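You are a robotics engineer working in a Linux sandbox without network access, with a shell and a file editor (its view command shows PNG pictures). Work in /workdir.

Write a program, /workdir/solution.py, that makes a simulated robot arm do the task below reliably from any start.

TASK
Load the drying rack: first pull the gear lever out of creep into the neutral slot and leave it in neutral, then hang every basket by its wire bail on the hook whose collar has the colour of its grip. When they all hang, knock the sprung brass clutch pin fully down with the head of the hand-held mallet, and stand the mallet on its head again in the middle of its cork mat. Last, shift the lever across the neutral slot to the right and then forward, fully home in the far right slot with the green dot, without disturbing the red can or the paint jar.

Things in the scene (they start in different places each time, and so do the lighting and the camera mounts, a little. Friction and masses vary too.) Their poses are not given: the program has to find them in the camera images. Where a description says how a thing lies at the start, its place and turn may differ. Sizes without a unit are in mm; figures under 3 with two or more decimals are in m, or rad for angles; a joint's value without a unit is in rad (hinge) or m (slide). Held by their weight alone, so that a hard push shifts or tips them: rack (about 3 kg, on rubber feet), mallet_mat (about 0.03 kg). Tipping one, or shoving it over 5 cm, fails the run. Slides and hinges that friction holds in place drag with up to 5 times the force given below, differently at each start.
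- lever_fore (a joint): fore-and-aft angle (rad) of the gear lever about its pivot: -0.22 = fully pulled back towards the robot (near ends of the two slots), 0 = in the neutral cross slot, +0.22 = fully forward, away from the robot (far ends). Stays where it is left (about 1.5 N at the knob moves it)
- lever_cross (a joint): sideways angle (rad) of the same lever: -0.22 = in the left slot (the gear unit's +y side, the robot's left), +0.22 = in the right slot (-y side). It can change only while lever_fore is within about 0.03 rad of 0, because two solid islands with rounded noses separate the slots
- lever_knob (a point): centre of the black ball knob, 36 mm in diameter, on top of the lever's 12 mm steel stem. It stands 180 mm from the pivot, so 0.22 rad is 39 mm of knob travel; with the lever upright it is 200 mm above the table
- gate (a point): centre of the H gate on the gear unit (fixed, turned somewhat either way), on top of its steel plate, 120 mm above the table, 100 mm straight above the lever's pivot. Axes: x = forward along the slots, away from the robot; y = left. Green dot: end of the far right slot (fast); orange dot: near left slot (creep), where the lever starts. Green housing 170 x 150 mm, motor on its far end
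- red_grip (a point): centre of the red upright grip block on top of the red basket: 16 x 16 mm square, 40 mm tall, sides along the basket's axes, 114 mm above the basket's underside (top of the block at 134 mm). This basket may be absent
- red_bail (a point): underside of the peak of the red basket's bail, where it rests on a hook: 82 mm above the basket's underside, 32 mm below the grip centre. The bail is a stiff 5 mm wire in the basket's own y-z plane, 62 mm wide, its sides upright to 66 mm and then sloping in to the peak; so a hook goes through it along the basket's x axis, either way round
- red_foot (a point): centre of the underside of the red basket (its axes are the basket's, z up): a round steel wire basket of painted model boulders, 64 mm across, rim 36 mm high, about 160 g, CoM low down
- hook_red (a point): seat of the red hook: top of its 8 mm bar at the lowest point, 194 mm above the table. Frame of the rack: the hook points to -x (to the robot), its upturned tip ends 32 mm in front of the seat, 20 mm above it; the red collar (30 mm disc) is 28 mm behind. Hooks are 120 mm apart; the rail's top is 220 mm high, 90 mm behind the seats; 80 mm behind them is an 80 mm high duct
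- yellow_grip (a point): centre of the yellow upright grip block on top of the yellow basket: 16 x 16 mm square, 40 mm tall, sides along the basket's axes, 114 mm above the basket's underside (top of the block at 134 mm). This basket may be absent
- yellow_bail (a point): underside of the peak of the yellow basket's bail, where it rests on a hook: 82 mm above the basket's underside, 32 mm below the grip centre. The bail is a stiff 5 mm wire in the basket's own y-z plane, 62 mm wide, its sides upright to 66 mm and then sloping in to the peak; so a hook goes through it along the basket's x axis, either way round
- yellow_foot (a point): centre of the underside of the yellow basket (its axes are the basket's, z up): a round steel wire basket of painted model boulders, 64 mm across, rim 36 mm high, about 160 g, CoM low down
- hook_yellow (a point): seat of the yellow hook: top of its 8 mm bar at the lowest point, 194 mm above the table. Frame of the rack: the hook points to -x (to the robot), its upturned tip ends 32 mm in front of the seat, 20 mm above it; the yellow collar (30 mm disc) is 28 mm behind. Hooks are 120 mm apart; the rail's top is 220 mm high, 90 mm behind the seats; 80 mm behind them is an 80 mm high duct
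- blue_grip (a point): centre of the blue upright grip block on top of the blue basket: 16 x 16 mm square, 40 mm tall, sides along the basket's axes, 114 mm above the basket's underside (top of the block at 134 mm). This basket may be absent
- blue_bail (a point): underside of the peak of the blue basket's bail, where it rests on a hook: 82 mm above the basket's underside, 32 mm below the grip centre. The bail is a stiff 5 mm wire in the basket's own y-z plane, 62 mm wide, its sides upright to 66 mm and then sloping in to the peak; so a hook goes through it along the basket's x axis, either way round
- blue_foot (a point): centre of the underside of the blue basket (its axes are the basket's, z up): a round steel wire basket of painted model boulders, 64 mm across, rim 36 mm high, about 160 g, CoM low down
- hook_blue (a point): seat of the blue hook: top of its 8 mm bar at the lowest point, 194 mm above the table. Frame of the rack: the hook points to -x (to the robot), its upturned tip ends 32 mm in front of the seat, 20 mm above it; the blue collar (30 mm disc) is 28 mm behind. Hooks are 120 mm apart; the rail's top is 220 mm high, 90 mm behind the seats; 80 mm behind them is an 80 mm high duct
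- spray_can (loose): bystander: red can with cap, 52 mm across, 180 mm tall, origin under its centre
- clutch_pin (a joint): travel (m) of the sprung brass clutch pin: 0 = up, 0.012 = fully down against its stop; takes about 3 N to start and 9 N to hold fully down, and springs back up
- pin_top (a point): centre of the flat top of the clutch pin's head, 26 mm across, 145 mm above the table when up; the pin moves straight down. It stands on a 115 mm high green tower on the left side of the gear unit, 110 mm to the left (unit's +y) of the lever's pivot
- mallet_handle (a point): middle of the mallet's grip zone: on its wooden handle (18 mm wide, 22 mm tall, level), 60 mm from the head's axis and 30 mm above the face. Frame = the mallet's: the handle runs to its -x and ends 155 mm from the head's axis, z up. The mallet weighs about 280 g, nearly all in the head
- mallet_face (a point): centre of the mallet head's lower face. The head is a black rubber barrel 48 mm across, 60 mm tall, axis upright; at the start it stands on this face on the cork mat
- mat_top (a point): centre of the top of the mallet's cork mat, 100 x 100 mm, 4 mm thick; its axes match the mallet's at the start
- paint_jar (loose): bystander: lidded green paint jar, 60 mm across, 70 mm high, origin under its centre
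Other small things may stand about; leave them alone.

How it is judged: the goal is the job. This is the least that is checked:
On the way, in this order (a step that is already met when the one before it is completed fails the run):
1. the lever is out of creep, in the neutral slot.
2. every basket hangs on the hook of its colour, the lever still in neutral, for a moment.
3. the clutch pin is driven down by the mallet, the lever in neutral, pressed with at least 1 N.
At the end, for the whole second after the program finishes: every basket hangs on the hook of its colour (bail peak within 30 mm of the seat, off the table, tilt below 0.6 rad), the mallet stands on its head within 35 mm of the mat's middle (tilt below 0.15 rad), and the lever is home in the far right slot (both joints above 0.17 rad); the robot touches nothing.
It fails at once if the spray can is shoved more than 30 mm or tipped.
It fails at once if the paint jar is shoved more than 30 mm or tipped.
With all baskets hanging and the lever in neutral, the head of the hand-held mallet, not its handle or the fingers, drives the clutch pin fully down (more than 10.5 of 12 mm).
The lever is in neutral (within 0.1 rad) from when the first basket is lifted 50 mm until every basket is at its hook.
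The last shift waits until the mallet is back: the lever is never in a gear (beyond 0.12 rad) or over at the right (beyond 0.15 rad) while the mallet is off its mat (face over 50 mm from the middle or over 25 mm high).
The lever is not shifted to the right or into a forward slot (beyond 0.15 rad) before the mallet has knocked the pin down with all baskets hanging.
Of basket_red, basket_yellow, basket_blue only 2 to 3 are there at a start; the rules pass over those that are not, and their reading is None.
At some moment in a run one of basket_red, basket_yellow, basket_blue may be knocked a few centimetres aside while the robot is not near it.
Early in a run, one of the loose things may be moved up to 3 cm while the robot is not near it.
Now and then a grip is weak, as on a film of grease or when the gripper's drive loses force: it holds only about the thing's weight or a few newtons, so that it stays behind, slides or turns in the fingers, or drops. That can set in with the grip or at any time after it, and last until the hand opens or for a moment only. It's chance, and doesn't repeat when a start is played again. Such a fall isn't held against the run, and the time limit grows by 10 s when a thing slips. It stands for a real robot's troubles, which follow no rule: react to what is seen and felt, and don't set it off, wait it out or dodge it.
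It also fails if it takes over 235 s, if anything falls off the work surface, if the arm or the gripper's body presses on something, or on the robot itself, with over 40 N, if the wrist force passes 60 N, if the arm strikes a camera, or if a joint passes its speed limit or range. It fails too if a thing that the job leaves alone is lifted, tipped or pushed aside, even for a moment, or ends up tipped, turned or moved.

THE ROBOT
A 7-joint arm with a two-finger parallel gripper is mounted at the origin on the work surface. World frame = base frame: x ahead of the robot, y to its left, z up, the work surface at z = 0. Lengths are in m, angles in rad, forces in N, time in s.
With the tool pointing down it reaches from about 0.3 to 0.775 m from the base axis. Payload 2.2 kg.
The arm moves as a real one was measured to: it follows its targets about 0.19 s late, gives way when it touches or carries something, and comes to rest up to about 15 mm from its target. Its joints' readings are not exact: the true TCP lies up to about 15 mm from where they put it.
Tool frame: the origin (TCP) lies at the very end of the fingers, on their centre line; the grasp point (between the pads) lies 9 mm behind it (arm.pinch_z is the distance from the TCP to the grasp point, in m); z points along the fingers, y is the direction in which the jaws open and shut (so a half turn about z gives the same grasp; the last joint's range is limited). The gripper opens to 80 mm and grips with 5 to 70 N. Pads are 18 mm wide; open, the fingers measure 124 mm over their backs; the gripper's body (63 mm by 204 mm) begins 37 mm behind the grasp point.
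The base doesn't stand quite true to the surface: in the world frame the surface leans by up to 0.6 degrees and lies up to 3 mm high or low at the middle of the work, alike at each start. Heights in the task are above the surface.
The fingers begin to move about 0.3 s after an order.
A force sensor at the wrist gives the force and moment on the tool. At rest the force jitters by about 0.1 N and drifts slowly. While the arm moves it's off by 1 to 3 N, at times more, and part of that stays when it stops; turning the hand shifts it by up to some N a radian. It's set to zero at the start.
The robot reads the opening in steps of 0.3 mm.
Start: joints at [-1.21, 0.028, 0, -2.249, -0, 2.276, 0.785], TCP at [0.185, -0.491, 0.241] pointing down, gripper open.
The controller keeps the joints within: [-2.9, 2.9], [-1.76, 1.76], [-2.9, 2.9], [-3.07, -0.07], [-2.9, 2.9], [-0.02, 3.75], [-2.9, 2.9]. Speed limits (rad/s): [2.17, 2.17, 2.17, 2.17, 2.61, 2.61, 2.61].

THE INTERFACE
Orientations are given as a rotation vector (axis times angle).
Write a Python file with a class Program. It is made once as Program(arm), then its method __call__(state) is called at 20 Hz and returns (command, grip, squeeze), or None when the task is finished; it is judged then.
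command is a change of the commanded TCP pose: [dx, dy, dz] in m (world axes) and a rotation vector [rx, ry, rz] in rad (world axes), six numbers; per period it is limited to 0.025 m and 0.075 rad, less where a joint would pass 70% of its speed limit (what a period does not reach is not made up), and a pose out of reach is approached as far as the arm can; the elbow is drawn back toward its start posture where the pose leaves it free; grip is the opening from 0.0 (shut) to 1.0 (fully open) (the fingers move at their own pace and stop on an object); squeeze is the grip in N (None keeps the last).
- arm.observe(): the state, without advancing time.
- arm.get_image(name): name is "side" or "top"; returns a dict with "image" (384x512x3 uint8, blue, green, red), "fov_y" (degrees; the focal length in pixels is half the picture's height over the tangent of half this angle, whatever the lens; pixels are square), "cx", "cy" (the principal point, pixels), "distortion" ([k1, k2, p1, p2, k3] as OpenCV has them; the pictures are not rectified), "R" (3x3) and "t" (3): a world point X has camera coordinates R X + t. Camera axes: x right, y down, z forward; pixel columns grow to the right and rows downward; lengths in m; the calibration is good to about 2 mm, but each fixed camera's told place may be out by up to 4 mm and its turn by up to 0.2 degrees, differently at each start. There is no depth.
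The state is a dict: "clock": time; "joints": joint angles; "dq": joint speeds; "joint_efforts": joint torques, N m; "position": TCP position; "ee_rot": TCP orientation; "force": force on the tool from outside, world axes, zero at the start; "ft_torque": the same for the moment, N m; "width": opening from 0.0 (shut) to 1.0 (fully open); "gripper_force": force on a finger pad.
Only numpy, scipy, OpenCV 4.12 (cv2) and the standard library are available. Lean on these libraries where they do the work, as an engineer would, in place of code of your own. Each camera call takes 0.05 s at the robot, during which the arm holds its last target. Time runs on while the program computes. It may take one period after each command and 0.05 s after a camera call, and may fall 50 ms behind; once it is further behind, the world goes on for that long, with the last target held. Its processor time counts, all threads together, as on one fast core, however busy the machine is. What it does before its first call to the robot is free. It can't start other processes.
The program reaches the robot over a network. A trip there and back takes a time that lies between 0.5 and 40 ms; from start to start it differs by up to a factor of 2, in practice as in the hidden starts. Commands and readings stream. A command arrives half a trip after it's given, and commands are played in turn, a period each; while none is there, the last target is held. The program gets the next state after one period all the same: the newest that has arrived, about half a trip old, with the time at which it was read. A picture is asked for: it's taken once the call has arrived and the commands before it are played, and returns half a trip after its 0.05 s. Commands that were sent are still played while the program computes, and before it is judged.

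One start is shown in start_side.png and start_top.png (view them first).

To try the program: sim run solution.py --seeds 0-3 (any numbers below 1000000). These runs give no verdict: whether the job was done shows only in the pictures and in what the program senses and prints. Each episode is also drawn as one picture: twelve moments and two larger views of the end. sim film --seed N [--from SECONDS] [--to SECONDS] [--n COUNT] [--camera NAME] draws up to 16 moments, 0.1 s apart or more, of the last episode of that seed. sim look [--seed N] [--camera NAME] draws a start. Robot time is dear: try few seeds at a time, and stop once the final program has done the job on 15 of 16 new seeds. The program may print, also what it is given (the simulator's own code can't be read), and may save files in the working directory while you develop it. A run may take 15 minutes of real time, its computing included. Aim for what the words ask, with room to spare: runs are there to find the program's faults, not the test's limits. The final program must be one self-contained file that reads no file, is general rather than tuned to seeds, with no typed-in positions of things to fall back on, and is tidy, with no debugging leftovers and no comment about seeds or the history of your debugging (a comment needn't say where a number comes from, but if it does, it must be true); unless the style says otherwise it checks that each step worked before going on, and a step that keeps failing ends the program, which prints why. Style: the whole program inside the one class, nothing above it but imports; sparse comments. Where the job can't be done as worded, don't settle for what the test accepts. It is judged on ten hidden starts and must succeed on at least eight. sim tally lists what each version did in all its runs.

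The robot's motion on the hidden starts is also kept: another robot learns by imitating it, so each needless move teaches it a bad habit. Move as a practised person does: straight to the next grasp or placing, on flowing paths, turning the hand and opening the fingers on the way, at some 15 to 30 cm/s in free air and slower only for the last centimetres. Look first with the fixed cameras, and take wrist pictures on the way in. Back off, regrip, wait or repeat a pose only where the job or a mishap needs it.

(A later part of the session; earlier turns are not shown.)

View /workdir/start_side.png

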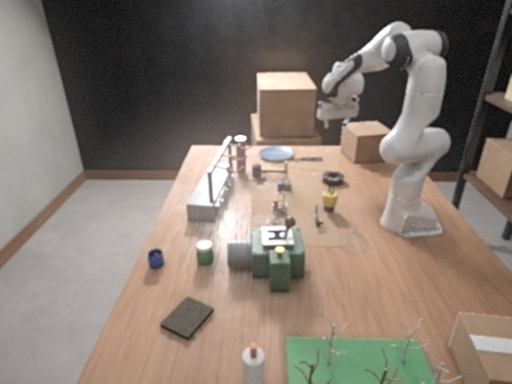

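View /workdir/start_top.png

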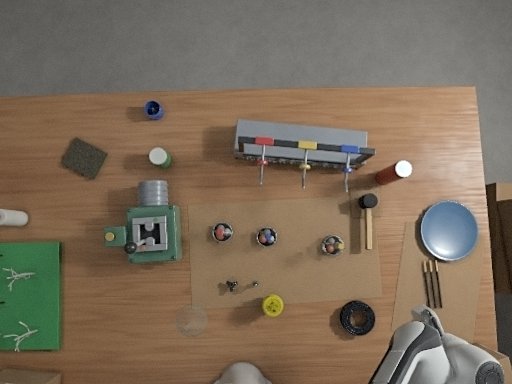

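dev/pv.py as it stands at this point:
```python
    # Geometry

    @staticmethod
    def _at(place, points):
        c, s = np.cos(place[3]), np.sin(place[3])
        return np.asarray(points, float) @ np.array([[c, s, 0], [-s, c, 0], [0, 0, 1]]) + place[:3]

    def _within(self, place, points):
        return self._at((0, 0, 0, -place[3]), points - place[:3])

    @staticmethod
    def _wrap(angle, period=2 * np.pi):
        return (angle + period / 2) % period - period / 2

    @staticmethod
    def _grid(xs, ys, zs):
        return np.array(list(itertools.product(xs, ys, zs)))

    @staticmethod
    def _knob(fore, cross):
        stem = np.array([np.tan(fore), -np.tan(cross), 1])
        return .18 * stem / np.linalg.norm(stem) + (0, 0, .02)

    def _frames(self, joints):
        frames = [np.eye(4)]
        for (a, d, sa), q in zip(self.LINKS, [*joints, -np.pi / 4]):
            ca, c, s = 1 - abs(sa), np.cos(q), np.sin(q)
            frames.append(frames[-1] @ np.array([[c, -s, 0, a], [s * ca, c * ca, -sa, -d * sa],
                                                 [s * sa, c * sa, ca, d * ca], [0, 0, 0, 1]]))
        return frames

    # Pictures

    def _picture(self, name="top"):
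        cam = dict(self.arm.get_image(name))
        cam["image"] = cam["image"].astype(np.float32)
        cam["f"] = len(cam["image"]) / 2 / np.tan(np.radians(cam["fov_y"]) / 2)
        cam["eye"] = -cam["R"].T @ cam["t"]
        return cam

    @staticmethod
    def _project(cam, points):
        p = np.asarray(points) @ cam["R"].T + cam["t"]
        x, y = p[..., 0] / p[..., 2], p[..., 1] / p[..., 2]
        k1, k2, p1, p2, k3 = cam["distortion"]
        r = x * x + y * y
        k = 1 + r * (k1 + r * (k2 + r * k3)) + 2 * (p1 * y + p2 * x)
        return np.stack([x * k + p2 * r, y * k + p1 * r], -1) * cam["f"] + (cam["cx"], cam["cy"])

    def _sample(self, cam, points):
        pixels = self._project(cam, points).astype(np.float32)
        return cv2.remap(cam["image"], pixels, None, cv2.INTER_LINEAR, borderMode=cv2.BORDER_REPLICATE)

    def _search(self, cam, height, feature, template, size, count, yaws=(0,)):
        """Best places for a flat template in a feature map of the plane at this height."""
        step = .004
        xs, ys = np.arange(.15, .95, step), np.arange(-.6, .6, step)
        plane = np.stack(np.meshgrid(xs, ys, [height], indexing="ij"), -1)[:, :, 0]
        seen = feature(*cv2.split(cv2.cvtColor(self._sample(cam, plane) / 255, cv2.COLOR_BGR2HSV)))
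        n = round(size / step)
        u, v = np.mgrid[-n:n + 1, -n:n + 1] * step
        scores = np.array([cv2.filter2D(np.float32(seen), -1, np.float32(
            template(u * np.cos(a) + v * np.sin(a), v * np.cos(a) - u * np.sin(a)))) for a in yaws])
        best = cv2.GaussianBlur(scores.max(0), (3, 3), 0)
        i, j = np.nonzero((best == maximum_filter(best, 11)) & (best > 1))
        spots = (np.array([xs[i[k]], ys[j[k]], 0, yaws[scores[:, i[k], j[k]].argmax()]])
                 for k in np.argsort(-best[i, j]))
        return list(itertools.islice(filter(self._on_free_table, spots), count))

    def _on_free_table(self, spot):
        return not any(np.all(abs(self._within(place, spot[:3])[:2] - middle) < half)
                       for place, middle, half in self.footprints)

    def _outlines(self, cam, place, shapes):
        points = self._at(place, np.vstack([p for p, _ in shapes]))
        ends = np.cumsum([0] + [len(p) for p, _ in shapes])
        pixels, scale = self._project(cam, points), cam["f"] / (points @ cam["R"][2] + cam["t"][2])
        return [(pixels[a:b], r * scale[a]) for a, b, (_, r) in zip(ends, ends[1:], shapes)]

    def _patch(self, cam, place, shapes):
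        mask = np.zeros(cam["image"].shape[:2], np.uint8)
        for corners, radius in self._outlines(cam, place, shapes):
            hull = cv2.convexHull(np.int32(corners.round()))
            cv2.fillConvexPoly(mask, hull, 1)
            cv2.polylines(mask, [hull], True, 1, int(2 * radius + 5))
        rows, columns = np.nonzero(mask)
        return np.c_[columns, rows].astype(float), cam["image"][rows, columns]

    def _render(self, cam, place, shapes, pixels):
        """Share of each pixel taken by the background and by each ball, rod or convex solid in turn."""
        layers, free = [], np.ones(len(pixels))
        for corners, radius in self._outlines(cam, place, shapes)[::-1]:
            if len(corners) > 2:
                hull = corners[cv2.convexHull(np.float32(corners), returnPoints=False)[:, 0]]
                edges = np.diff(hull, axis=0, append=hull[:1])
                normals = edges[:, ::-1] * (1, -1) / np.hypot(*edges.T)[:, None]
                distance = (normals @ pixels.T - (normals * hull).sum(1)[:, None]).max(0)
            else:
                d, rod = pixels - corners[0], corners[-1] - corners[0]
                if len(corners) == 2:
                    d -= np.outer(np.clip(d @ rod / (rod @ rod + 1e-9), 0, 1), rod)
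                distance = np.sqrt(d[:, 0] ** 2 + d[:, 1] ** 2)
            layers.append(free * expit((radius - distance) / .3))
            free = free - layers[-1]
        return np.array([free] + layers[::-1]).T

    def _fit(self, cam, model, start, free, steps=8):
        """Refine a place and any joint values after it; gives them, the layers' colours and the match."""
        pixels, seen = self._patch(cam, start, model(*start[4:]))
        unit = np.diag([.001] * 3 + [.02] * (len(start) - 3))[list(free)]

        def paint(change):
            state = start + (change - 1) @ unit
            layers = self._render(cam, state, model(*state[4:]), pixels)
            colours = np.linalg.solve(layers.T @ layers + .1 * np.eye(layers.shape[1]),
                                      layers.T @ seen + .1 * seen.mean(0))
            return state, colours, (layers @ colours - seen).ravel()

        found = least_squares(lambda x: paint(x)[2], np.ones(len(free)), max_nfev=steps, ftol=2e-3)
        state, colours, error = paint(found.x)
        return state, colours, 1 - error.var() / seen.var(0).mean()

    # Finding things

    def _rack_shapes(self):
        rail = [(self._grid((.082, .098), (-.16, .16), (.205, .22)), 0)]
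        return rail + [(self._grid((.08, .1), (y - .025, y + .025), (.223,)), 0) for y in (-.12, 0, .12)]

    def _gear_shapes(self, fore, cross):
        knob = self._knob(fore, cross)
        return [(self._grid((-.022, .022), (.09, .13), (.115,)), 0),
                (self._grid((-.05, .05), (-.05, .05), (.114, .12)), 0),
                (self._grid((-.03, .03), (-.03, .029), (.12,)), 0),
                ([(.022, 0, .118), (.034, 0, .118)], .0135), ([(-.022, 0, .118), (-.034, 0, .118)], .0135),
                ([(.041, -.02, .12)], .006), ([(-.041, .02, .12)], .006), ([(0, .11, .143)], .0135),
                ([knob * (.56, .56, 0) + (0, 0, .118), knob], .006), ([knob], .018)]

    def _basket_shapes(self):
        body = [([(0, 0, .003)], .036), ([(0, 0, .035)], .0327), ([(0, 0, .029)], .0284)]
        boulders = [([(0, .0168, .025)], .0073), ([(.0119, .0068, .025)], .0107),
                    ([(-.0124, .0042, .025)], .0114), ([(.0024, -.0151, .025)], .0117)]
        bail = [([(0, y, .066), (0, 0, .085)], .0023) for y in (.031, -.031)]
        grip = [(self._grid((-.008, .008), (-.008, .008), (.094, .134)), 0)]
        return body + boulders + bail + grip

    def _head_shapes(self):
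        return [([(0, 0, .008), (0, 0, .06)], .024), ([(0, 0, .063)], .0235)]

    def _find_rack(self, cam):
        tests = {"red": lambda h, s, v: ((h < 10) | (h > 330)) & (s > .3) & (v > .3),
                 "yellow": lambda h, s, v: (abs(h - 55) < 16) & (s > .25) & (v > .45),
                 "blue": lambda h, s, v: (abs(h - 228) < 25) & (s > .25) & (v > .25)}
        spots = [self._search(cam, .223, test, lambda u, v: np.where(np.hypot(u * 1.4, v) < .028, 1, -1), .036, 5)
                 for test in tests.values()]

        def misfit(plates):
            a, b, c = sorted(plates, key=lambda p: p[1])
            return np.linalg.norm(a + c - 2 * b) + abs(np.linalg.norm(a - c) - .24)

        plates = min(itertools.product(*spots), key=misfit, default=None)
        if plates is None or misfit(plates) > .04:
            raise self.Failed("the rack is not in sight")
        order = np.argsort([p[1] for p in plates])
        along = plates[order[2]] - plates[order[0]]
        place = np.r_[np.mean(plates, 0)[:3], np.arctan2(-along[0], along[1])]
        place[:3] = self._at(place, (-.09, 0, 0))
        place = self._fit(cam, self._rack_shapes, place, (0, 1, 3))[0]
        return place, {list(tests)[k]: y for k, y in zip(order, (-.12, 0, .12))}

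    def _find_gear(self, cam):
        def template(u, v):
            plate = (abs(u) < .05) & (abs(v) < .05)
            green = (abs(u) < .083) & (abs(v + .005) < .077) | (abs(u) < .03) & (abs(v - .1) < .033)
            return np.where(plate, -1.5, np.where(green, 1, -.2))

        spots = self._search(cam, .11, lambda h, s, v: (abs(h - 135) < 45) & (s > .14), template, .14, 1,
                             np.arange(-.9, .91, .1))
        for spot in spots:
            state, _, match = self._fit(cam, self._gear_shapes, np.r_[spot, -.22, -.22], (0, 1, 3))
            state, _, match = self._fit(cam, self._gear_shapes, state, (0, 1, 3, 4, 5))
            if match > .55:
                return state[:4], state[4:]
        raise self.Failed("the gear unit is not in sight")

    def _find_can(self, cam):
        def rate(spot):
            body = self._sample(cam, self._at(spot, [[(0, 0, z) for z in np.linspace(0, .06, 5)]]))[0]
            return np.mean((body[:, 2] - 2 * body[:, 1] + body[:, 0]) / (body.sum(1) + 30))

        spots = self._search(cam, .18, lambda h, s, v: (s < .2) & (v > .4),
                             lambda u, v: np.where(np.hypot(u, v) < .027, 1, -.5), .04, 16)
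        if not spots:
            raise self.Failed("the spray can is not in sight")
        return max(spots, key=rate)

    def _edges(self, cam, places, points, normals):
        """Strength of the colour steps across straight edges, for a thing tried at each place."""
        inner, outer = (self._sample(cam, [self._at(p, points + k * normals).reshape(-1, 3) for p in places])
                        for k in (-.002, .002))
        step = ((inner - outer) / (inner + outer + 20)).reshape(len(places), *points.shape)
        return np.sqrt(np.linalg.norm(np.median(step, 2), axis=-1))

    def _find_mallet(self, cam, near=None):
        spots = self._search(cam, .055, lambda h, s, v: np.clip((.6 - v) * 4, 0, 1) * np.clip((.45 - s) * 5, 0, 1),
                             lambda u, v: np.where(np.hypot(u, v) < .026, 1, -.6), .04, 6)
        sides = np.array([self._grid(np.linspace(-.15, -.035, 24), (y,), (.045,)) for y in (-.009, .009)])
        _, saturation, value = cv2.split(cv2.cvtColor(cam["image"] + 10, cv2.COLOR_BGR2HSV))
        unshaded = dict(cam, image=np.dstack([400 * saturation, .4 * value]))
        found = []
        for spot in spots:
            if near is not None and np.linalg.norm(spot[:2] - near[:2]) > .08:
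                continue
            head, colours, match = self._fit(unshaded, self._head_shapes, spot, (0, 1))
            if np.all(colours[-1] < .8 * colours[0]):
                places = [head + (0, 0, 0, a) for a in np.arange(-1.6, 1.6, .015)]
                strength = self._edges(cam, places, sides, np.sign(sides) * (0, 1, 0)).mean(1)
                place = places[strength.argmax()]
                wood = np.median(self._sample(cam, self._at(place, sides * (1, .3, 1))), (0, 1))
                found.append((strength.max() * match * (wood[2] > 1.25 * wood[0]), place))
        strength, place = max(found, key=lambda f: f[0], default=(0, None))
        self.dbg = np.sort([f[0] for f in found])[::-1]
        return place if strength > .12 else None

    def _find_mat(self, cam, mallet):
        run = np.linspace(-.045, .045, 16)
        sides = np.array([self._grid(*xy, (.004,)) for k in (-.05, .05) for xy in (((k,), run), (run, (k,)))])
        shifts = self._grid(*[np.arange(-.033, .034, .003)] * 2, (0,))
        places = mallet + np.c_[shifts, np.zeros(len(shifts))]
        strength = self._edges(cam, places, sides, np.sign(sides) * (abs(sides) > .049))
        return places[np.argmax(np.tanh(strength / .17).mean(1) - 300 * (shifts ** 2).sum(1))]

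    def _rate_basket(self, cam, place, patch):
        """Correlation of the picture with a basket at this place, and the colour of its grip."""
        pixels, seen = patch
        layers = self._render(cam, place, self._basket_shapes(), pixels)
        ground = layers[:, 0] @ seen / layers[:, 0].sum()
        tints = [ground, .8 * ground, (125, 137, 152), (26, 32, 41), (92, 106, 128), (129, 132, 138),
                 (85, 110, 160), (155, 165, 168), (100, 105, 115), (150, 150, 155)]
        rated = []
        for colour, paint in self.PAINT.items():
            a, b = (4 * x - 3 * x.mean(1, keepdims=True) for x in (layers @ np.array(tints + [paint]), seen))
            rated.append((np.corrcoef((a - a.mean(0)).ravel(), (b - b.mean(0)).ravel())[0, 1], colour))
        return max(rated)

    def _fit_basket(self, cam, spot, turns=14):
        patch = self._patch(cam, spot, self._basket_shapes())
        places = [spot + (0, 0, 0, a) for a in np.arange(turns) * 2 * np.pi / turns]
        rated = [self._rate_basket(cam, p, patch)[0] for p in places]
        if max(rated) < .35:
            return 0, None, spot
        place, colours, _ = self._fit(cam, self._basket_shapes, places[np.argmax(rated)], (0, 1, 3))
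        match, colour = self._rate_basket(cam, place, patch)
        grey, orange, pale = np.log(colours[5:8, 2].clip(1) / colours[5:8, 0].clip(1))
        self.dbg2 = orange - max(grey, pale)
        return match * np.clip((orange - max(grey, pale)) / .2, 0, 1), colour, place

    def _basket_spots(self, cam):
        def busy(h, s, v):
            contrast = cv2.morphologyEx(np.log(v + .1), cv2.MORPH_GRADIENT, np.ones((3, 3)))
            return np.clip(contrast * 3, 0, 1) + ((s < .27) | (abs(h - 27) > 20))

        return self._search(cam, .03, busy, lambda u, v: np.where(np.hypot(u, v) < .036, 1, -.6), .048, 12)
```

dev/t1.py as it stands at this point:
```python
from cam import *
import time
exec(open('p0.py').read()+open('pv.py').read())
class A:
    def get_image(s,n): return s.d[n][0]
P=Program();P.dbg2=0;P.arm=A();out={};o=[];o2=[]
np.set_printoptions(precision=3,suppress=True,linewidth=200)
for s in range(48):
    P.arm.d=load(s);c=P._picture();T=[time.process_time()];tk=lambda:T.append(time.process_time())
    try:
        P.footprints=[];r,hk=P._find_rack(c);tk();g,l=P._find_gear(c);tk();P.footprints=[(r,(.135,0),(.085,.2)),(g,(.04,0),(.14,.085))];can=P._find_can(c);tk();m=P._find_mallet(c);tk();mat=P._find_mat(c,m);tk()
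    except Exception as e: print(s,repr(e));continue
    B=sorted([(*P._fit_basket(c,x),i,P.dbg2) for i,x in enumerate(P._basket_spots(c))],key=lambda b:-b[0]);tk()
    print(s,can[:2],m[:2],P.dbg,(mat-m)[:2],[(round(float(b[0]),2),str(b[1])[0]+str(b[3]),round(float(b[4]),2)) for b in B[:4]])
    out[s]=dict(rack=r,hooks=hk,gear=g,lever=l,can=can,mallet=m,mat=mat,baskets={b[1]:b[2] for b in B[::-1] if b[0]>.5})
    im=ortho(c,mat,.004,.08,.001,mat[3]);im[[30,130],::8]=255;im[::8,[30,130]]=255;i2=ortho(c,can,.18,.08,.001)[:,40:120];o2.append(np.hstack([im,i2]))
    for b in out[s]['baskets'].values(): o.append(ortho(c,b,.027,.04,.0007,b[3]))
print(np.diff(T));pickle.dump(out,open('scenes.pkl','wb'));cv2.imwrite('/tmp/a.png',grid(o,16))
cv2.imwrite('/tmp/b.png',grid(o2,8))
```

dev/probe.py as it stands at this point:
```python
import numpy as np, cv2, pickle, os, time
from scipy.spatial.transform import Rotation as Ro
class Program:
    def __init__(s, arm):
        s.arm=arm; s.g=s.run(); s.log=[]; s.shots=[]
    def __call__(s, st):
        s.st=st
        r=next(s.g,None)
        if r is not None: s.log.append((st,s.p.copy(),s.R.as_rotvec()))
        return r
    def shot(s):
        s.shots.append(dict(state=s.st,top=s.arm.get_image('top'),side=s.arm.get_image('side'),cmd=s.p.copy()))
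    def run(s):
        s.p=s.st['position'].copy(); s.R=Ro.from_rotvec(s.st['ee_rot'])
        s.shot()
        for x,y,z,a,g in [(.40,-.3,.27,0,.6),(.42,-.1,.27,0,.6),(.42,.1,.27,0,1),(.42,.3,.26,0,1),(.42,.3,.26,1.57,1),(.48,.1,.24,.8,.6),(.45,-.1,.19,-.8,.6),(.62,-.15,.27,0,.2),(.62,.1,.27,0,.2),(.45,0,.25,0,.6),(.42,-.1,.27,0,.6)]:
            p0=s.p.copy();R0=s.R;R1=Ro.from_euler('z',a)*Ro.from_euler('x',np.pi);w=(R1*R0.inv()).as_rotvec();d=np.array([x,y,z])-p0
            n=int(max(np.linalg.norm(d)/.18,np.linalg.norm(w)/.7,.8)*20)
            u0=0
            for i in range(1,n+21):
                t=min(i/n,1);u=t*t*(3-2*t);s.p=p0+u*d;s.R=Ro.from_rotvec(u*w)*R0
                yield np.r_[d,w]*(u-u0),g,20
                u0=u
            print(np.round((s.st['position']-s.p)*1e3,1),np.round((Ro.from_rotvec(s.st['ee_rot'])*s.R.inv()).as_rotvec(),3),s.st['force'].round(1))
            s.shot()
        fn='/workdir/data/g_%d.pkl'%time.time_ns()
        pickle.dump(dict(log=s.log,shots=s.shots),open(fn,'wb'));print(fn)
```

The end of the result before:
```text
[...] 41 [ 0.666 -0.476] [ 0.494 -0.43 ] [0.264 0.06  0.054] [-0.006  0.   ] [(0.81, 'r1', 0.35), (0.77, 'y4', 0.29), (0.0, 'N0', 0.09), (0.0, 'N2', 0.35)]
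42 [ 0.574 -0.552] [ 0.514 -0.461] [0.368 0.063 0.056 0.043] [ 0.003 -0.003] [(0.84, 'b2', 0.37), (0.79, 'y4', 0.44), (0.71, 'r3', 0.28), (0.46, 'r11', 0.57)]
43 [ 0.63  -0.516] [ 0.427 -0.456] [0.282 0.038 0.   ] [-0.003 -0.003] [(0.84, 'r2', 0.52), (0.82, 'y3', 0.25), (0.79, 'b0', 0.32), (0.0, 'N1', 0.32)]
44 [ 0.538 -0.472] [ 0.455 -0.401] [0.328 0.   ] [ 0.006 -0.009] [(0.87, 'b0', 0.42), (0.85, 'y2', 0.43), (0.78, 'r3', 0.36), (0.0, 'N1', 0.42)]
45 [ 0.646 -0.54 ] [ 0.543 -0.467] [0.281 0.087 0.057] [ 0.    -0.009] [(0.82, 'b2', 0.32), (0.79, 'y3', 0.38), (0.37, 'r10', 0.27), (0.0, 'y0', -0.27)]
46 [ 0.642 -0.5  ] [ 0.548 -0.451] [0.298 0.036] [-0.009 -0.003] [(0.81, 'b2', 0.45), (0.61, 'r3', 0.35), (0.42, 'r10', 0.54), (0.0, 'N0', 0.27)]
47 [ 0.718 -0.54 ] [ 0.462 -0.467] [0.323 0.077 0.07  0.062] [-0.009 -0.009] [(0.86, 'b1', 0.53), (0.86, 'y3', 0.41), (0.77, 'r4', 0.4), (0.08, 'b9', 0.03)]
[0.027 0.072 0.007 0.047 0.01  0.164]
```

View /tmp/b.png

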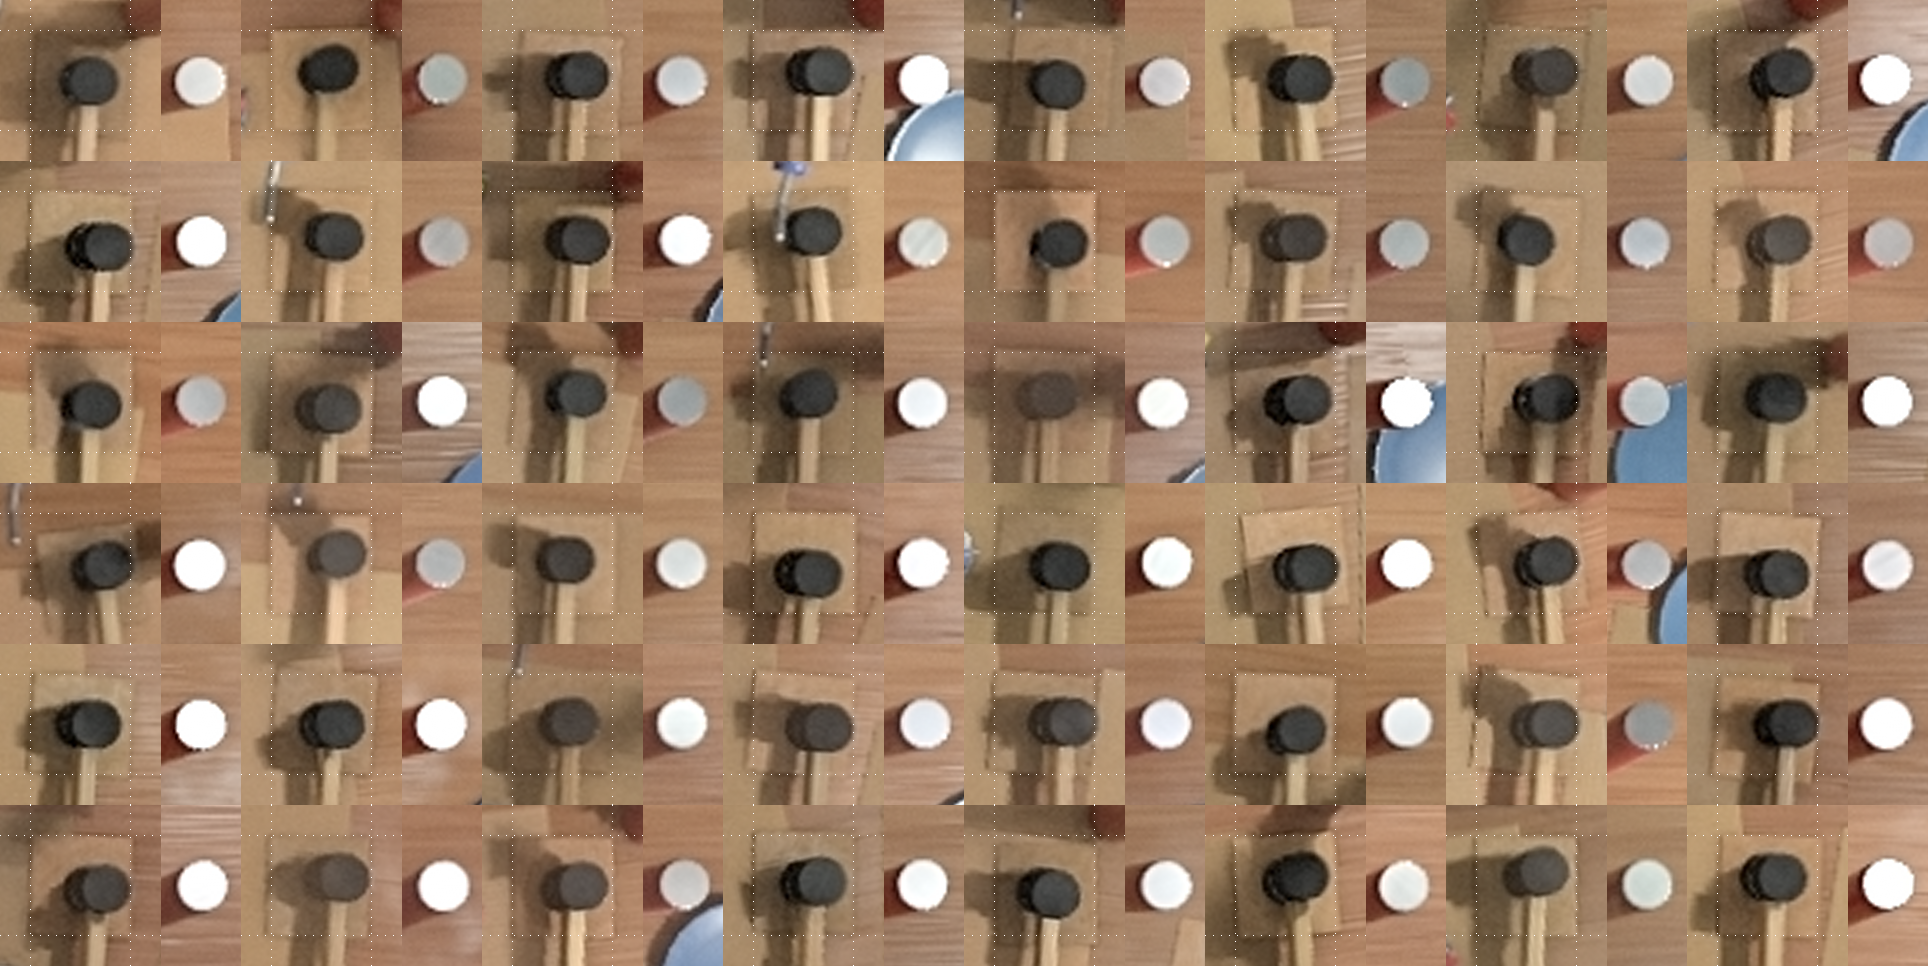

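```bash
cd /workdir/dev; export OMP_NUM_THREADS=1; python3 - <<'E'
s=open('pv.py').read()
a=s.index("    def _find_mallet");b=s.index("    def _find_mat(")
s=s[:a]+'''    def _find_mallet(self, cam, near=None):
        spots = self._search(cam, .055, lambda h, s, v: np.clip((.6 - v) * 4, 0, 1) * np.clip((.45 - s) * 5, 0, 1),
                             lambda u, v: np.where(np.hypot(u, v) < .026, 1, -.6), .04, 6)
        sides = np.array([self._grid(np.linspace(a, a + .055, 12), (y,), (.045,))
                          for y in (-.009, .009) for a in (-.15, -.088)])
        grey = cv2.transform(cam["image"], np.full((3, 3), 1 / 3))
        unshaded = dict(cam, image=200 * cam["image"] / (grey + 10) + .15 * grey)

        def handle(places):
            strength = self._edges(cam, places, sides, np.sign(sides) * (0, 1, 0)).mean(1)
            return strength.max(), places[strength.argmax()]

        found = []
        for spot in spots:
            if near is not None and np.linalg.norm(spot[:2] - near[:2]) > .08:
                continue
            head, _, match = self._fit(unshaded, self._head_shapes, spot, (0, 1))
            strength, place = handle([head + (0, 0, 0, a) for a in np.arange(-1.6, 1.6, .02)])
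            rubber, wood = (np.median(self._sample(cam, self._at(place, points)), (0, 1)) for points in
                            ([self._grid(*[(-.01, 0, .01)] * 2, (.064,))], sides * (1, .3, 1)))
            if np.ptp(rubber) < .35 * rubber.max() and rubber.max() < .7 * wood.max() and wood[2] > 1.2 * wood[0]:
                found.append((strength * match, place))
        score, place = max(found, key=lambda f: f[0], default=(0, None))
        self.dbg = np.sort([f[0] for f in found])[::-1]
        if score < .15:
            return None
        return handle([np.r_[self._at(place, (0, y, 0)), place[3] + y / .09 + a]
                       for y in np.arange(-.004, .0041, .001) for a in (-.01, 0, .01)])[1]

'''+s[b:]
a=s.index("    def _fit_basket");b=s.index("    def _basket_spots")
s=s[:a]+'''    def _fit_basket(self, cam, spot, turns=14):
        patch = self._patch(cam, spot, self._basket_shapes())
        places = [spot + (0, 0, 0, a) for a in np.arange(turns) * 2 * np.pi / turns]
        rated = [self._rate_basket(cam, p, patch)[0] for p in places]
        place = places[np.argmax(rated)]
        if max(rated) > .3:
            place = self._fit(cam, self._basket_shapes, place, (0, 1, 3))[0]
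        return *self._rate_basket(cam, place, patch), place

'''+s[b:]
open('pv.py','w').write(s)
t=open('t1.py').read().replace("can=P._find_can(c)","can=P._find_can(c);P.footprints.append((can,0,.05))").replace(",round(float(b[4]),2)","").replace("print(s,can[:2],","print(s,")
open('t1.py','w').write(t)
E
python3 t1.py
cat > pc.py <<'E'
    # Calibrating the joints against the top camera

    def _see_cap(self, cam, tool):
        """Centre pixel and apparent radius of the dark cap on top of the wrist."""
        turn = np.linspace(0, 2 * np.pi, 60, endpoint=False)
        rays, radii = np.c_[np.cos(turn), np.sin(turn), 0 * turn], np.arange(.014, .05, .0004)
        points = (rays[:, None] * radii[:, None] + self.CAP) @ tool[:3, :3].T + tool[:3, 3]
        grey = self._sample(cam, points).mean(2)
        dark, light = np.median(grey[:, :20]), np.median(grey.max(1))
        if light < 1.5 * dark:
            return None
        slope = gaussian_filter1d(grey.clip(dark, light), 2, axis=1, order=1)
        first = (grey > (dark + light) / 2).argmax(1)
        slope[abs(np.arange(len(radii)) - first[:, None]) > 6] = 0
        rim = rays[:, :2] * radii[slope.argmax(1), None]
        circle = least_squares(lambda c: np.hypot(*(rim - c[:2]).T) - c[2], (0, 0, self.CAP_RADIUS),
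                               loss="cauchy", f_scale=.0006)
        if np.mean(abs(circle.fun) < .001) < .65 or abs(circle.x[2] - self.CAP_RADIUS) > .002:
            return None
        return self._project(cam, tool[:3] @ np.r_[circle.x[:2], self.CAP[2], 1]), circle.x[2]

    def _see_label(self, cam, tool):
        """Centre pixel of the small dark rectangle above the gripper's body."""
        span = np.arange(-.024, .024, .0005)
        points = (self._grid(span, span, (0,)) + self.LABEL) @ tool[:3, :3].T + tool[:3, 3]
        points = points.reshape(len(span), -1, 3)
        grey = self._sample(cam, points).mean(2)
        _, labels, stats, _ = cv2.connectedComponentsWithStats(np.uint8(grey < .68 * np.percentile(grey, 70)))
        for i, (left, top, width, height, area) in enumerate(stats):
            whole = min(left, top) > 0 and max(left + width, top + height) < len(span)
            if whole and 12 < width < 23 and 36 < height < 47 and area > .7 * width * height:
                return self._project(cam, points[labels == i].mean(0))
        return None

E
python3 - <<'E'
s=open('probe.py').read()
s=s.replace("s.shots.append(dict(state=s.st,top=s.arm.get_image('top'),side=s.arm.get_image('side'),cmd=s.p.copy()))","s.shots.append(dict(before=s.st,top=s.arm.get_image('top'),state=s.arm.observe(),cmd=s.p.copy()))")
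s=s.replace("                u0=u\n","                u0=u\n                if i==int(n*.75): s.shot()\n").replace("n+21","n+10").replace("            print(np.round((s.st","            0 and print(np.round((s.st").replace("(.45,-.1,.19","(.45,-.1,.24")
open('probe.py','w').write(s)
E
cd ..; sim run dev/probe.py --seeds 17-20 | awk '{print} /^seed/{s=$2; sub(":","",s)} /pkl/{system("mv "$1" data/sp"s".pkl")}' | grep -E "ran|peaks"
```

```text
0 [ 0.498 -0.306] [0.299 0.099 0.063 0.058 0.03 ] [-0.012  0.003] [(0.86, 'r4'), (0.85, 'y3'), (0.84, 'b2'), (0.46, 'b7')]
1 [ 0.566 -0.366] [0.276 0.149 0.056 0.051 0.037] [-0.006 -0.003] [(0.86, 'b1'), (0.84, 'y2'), (0.8, 'r3'), (0.39, 'y7')]
2 [ 0.471 -0.415] [0.266 0.078 0.054 0.036 0.015] [-0.006 -0.003] [(0.85, 'b3'), (0.84, 'y4'), (0.75, 'r2'), (0.46, 'b7')]
3 [ 0.503 -0.506] [0.37  0.082 0.049] [-0.009  0.006] [(0.83, 'y2'), (0.72, 'r1'), (0.42, 'b4'), (0.39, 'b8')]
4 [ 0.437 -0.306] [0.317 0.028] [ 0.006 -0.009] [(0.83, 'y2'), (0.76, 'b3'), (0.52, 'b6'), (0.39, 'r10')]
5 [ 0.407 -0.444] [0.287 0.032 0.015] [0.    0.006] [(0.84, 'y4'), (0.78, 'b3'), (0.72, 'r2'), (0.46, 'b9')]
6 [ 0.446 -0.499] [0.317 0.128 0.075] [-0.003  0.   ] [(0.83, 'y3'), (0.8, 'b1'), (0.76, 'r4'), (0.41, 'y0')]
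7 [ 0.498 -0.468] [0.318 0.108 0.06 ] [0.    0.006] [(0.86, 'y2'), (0.85, 'b1'), (0.81, 'r4'), (0.4, 'r11')]
8 [ 0.464 -0.487] [0.345 0.108 0.098 0.045] [0.006 0.006] [(0.82, 'b1'), (0.81, 'r4'), (0.74, 'y3'), (0.42, 'r11')]
9 [ 0.456 -0.33 ] [0.287 0.061 0.024] [-0.006  0.006] [(0.84, 'b0'), (0.72, 'r2'), (0.61, 'b8'), (0.42, 'y11')]
10 [ 0.513 -0.45 ] [0.39  0.092 0.043] [-0.003  0.003] [(0.84, 'b1'), (0.79, 'y3'), (0.79, 'r5'), (0.46, 'r10')]
11 [ 0.425 -0.347] [0.223 0.102 0.071] [-0.006  0.006] [(0.88, 'b0'), (0.86, 'y2'), (0.43, 'y11'), (0.43, 'b6')]
12 [ 0.592 -0.298] [0.163 0.054 0.036 0.035 0.022] [0.006 0.003] [(0.85, 'r2'), (0.8, 'b0'), (0.54, 'b8'), (0.41, 'y5')]
13 [ 0.53  -0.489] [0.247 0.058 0.041] [0. 0.] [(0.86, 'y1'), (0.84, 'r2'), (0.39, 'b11'), (0.39, 'r6')]
14 [ 0.449 -0.298] [0.272 0.056 0.036] [-0.006 -0.012] [(0.87, 'b0'), (0.79, 'y2'), (0.55, 'b7'), (0.3, 'r4')]
15 [ 0.493 -0.46 ] [0.263 0.06  0.045 0.039] [0.006 0.   ] [(0.83, 'b1'), (0.81, 'r2'), (0.41, 'r8'), (0.39, 'y7')]
16 [ 0.587 -0.396] [0.233 0.056 0.046 0.035 0.029 0.025] [0.006 0.003] [(0.83, 'r3'), (0.74, 'y2'), (0.45, 'r8'), (0.44, 'b5')]
17 [ 0.516 -0.45 ] [0.369 0.106 0.087 0.029] [ 0.006 -0.003] [(0.83, 'r2'), (0.81, 'b0'), (0.77, 'y3'), (0.32, 'y10')]
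18 [ 0.582 -0.382] [0.297 0.027] [-0.009  0.   ] [(0.84, 'b0'), (0.76, 'y4'), (0.69, 'r2'), (0.47, 'r11')]
19 [ 0.599 -0.331] [0.345 0.047 0.047 0.037] [-0.006  0.   ] [(0.83, 'b0'), (0.78, 'r3'), (0.77, 'y4'), (0.29, 'r5')]
20 [ 0.591 -0.386] [0.244 0.088 0.058 0.046] [-0.003 -0.006] [(0.82, 'b1'), (0.81, 'r3'), (0.42, 'y4'), (0.37, 'b8')]
21 [ 0.473 -0.485] [0.367 0.141 0.09  0.058 0.032] [-0.003  0.   ] [(0.83, 'b0'), (0.78, 'r4'), (0.7, 'y3'), (0.33, 'y8')]
22 [ 0.461 -0.492] [0.22  0.094 0.078 0.067 0.038] [-0.003  0.   ] [(0.85, 'b1'), (0.81, 'r2'), (0.77, 'y4'), (0.47, 'y0')]
23 [ 0.503 -0.37 ] [0.3   0.09  0.064 0.018] [-0.006 -0.003] [(0.84, 'y2'), (0.82, 'r0'), (0.33, 'y10'), (0.24, 'b5')]
24 [ 0.588 -0.356] [0.289 0.064 0.028] [-0.012  0.003] [(0.86, 'b1'), (0.77, 'y3'), (0.75, 'r4'), (0.39, 'y6')]
25 [ 0.601 -0.343] [0.276 0.058 0.032] [-0.006  0.006] [(0.79, 'b2'), (0.76, 'r6'), (0.6, 'y4'), (0.45, 'r10')]
26 [ 0.538 -0.326] [0.274 0.085 0.083 0.054] [-0.003 -0.009] [(0.88, 'r2'), (0.81, 'b1'), (0.53, 'b8'), (0.35, 'r9')]
27 [ 0.515 -0.483] [0.343 0.068 0.039 0.031] [ 0.012 -0.006] [(0.84, 'b0'), (0.81, 'y3'), (0.74, 'r1'), (0.46, 'b5')]
28 [ 0.471 -0.361] [0.325 0.09  0.053 0.041] [0.    0.009] [(0.82, 'b2'), (0.81, 'y3'), (0.47, 'b5'), (0.4, 'y0')]
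29 [ 0.431 -0.478] [0.294 0.101 0.066 0.066 0.034] [ 0.009 -0.003] [(0.84, 'r3'), (0.84, 'y0'), (0.83, 'b1'), (0.48, 'b5')]
30 [ 0.465 -0.457] [0.297 0.047 0.046 0.034] [0.003 0.003] [(0.83, 'b1'), (0.81, 'r3'), (0.51, 'b5'), (0.39, 'r0')]
31 [ 0.448 -0.427] [0.317] [ 0.009 -0.003] [(0.85, 'b0'), (0.84, 'y4'), (0.66, 'r2'), (0.46, 'b8')]
32 [ 0.477 -0.443] [0.326 0.078 0.041 0.038] [-0.003  0.   ] [(0.86, 'b1'), (0.82, 'y3'), (0.42, 'b6'), (0.33, 'r4')]
33 [ 0.483 -0.433] [0.283 0.088 0.061 0.033] [ 0.003 -0.003] [(0.87, 'b1'), (0.85, 'r3'), (0.49, 'y0'), (0.47, 'b5')]
34 [ 0.538 -0.317] [0.296 0.131 0.063] [0. 0.] [(0.82, 'y4'), (0.79, 'b2'), (0.42, 'b6'), (0.38, 'r9')]
35 [ 0.497 -0.49 ] [0.238 0.057 0.052 0.052 0.044] [0.003 0.003] [(0.87, 'b1'), (0.79, 'r2'), (0.43, 'b7'), (0.27, 'r4')]
36 [ 0.452 -0.507] [0.316 0.103 0.052 0.029] [0.    0.006] [(0.78, 'b1'), (0.75, 'y4'), (0.69, 'r3'), (0.43, 'b8')]
37 [ 0.614 -0.334] [0.351 0.079 0.046] [0.012 0.006] [(0.85, 'b1'), (0.83, 'y2'), (0.76, 'r5'), (0.46, 'b6')]
38 [ 0.491 -0.514] [0.264 0.068 0.057 0.045 0.038] [0.    0.006] [(0.77, 'b3'), (0.65, 'r1'), (0.49, 'b6'), (0.33, 'y0')]
39 [ 0.535 -0.445] [0.35  0.093 0.06  0.031] [-0.003  0.006] [(0.81, 'r1'), (0.81, 'y4'), (0.71, 'b3'), (0.45, 'b7')]
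40 [ 0.515 -0.47 ] [0.363 0.074 0.04 ] [0.006 0.003] [(0.78, 'b3'), (0.77, 'y2'), (0.76, 'r5'), (0.43, 'b9')]
41 [ 0.495 -0.433] [0.268 0.081 0.08  0.051 0.05 ] [-0.006  0.003] [(0.81, 'r1'), (0.77, 'y4'), (0.33, 'r3'), (0.29, 'b6')]
42 [ 0.513 -0.465] [0.362 0.076 0.061 0.037] [0.003 0.   ] [(0.84, 'b2'), (0.79, 'y4'), (0.71, 'r3'), (0.52, 'b9')]
43 [ 0.426 -0.458] [0.293 0.015] [0.003 0.   ] [(0.84, 'r2'), (0.82, 'y3'), (0.79, 'b0'), (0.43, 'b4')]
44 [ 0.455 -0.406] [0.373] [-0.006 -0.006] [(0.87, 'b0'), (0.85, 'y2'), (0.78, 'r3'), (0.48, 'b6')]
45 [ 0.547 -0.476] [0.263 0.066 0.041] [-0.003 -0.003] [(0.82, 'b2'), (0.79, 'y3'), (0.47, 'y0'), (0.41, 'b8')]
46 [ 0.548 -0.456] [0.297 0.051 0.035] [-0.009  0.003] [(0.81, 'b2'), (0.61, 'r3'), (0.42, 'r10'), (0.32, 'b9')]
47 [ 0.461 -0.473] [0.332 0.101 0.083 0.049 0.033] [-0.009 -0.006] [(0.86, 'b1'), (0.86, 'y3'), (0.77, 'r4'), (0.52, 'b9')]
[0.027 0.077 0.007 0.053 0.01  0.182]
seed 17: ran (23.02 s)
  peaks (forces smoothed over 0.04 s; joint_speed as a share of its limit): {'wrist_N': 1.79, 'joint_speed': 0.42}
seed 18: ran (23.02 s)
  peaks (forces smoothed over 0.04 s; joint_speed as a share of its limit): {'wrist_N': 1.78, 'joint_speed': 0.42}
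seed 19: ran (23.08 s)
  peaks (forces smoothed over 0.04 s; joint_speed as a share of its limit): {'wrist_N': 1.79, 'joint_speed': 0.42}
seed 20: ran (22.78 s)
  peaks (forces smoothed over 0.04 s; joint_speed as a share of its limit): {'wrist_N': 1.66, 'joint_speed': 0.42}
```

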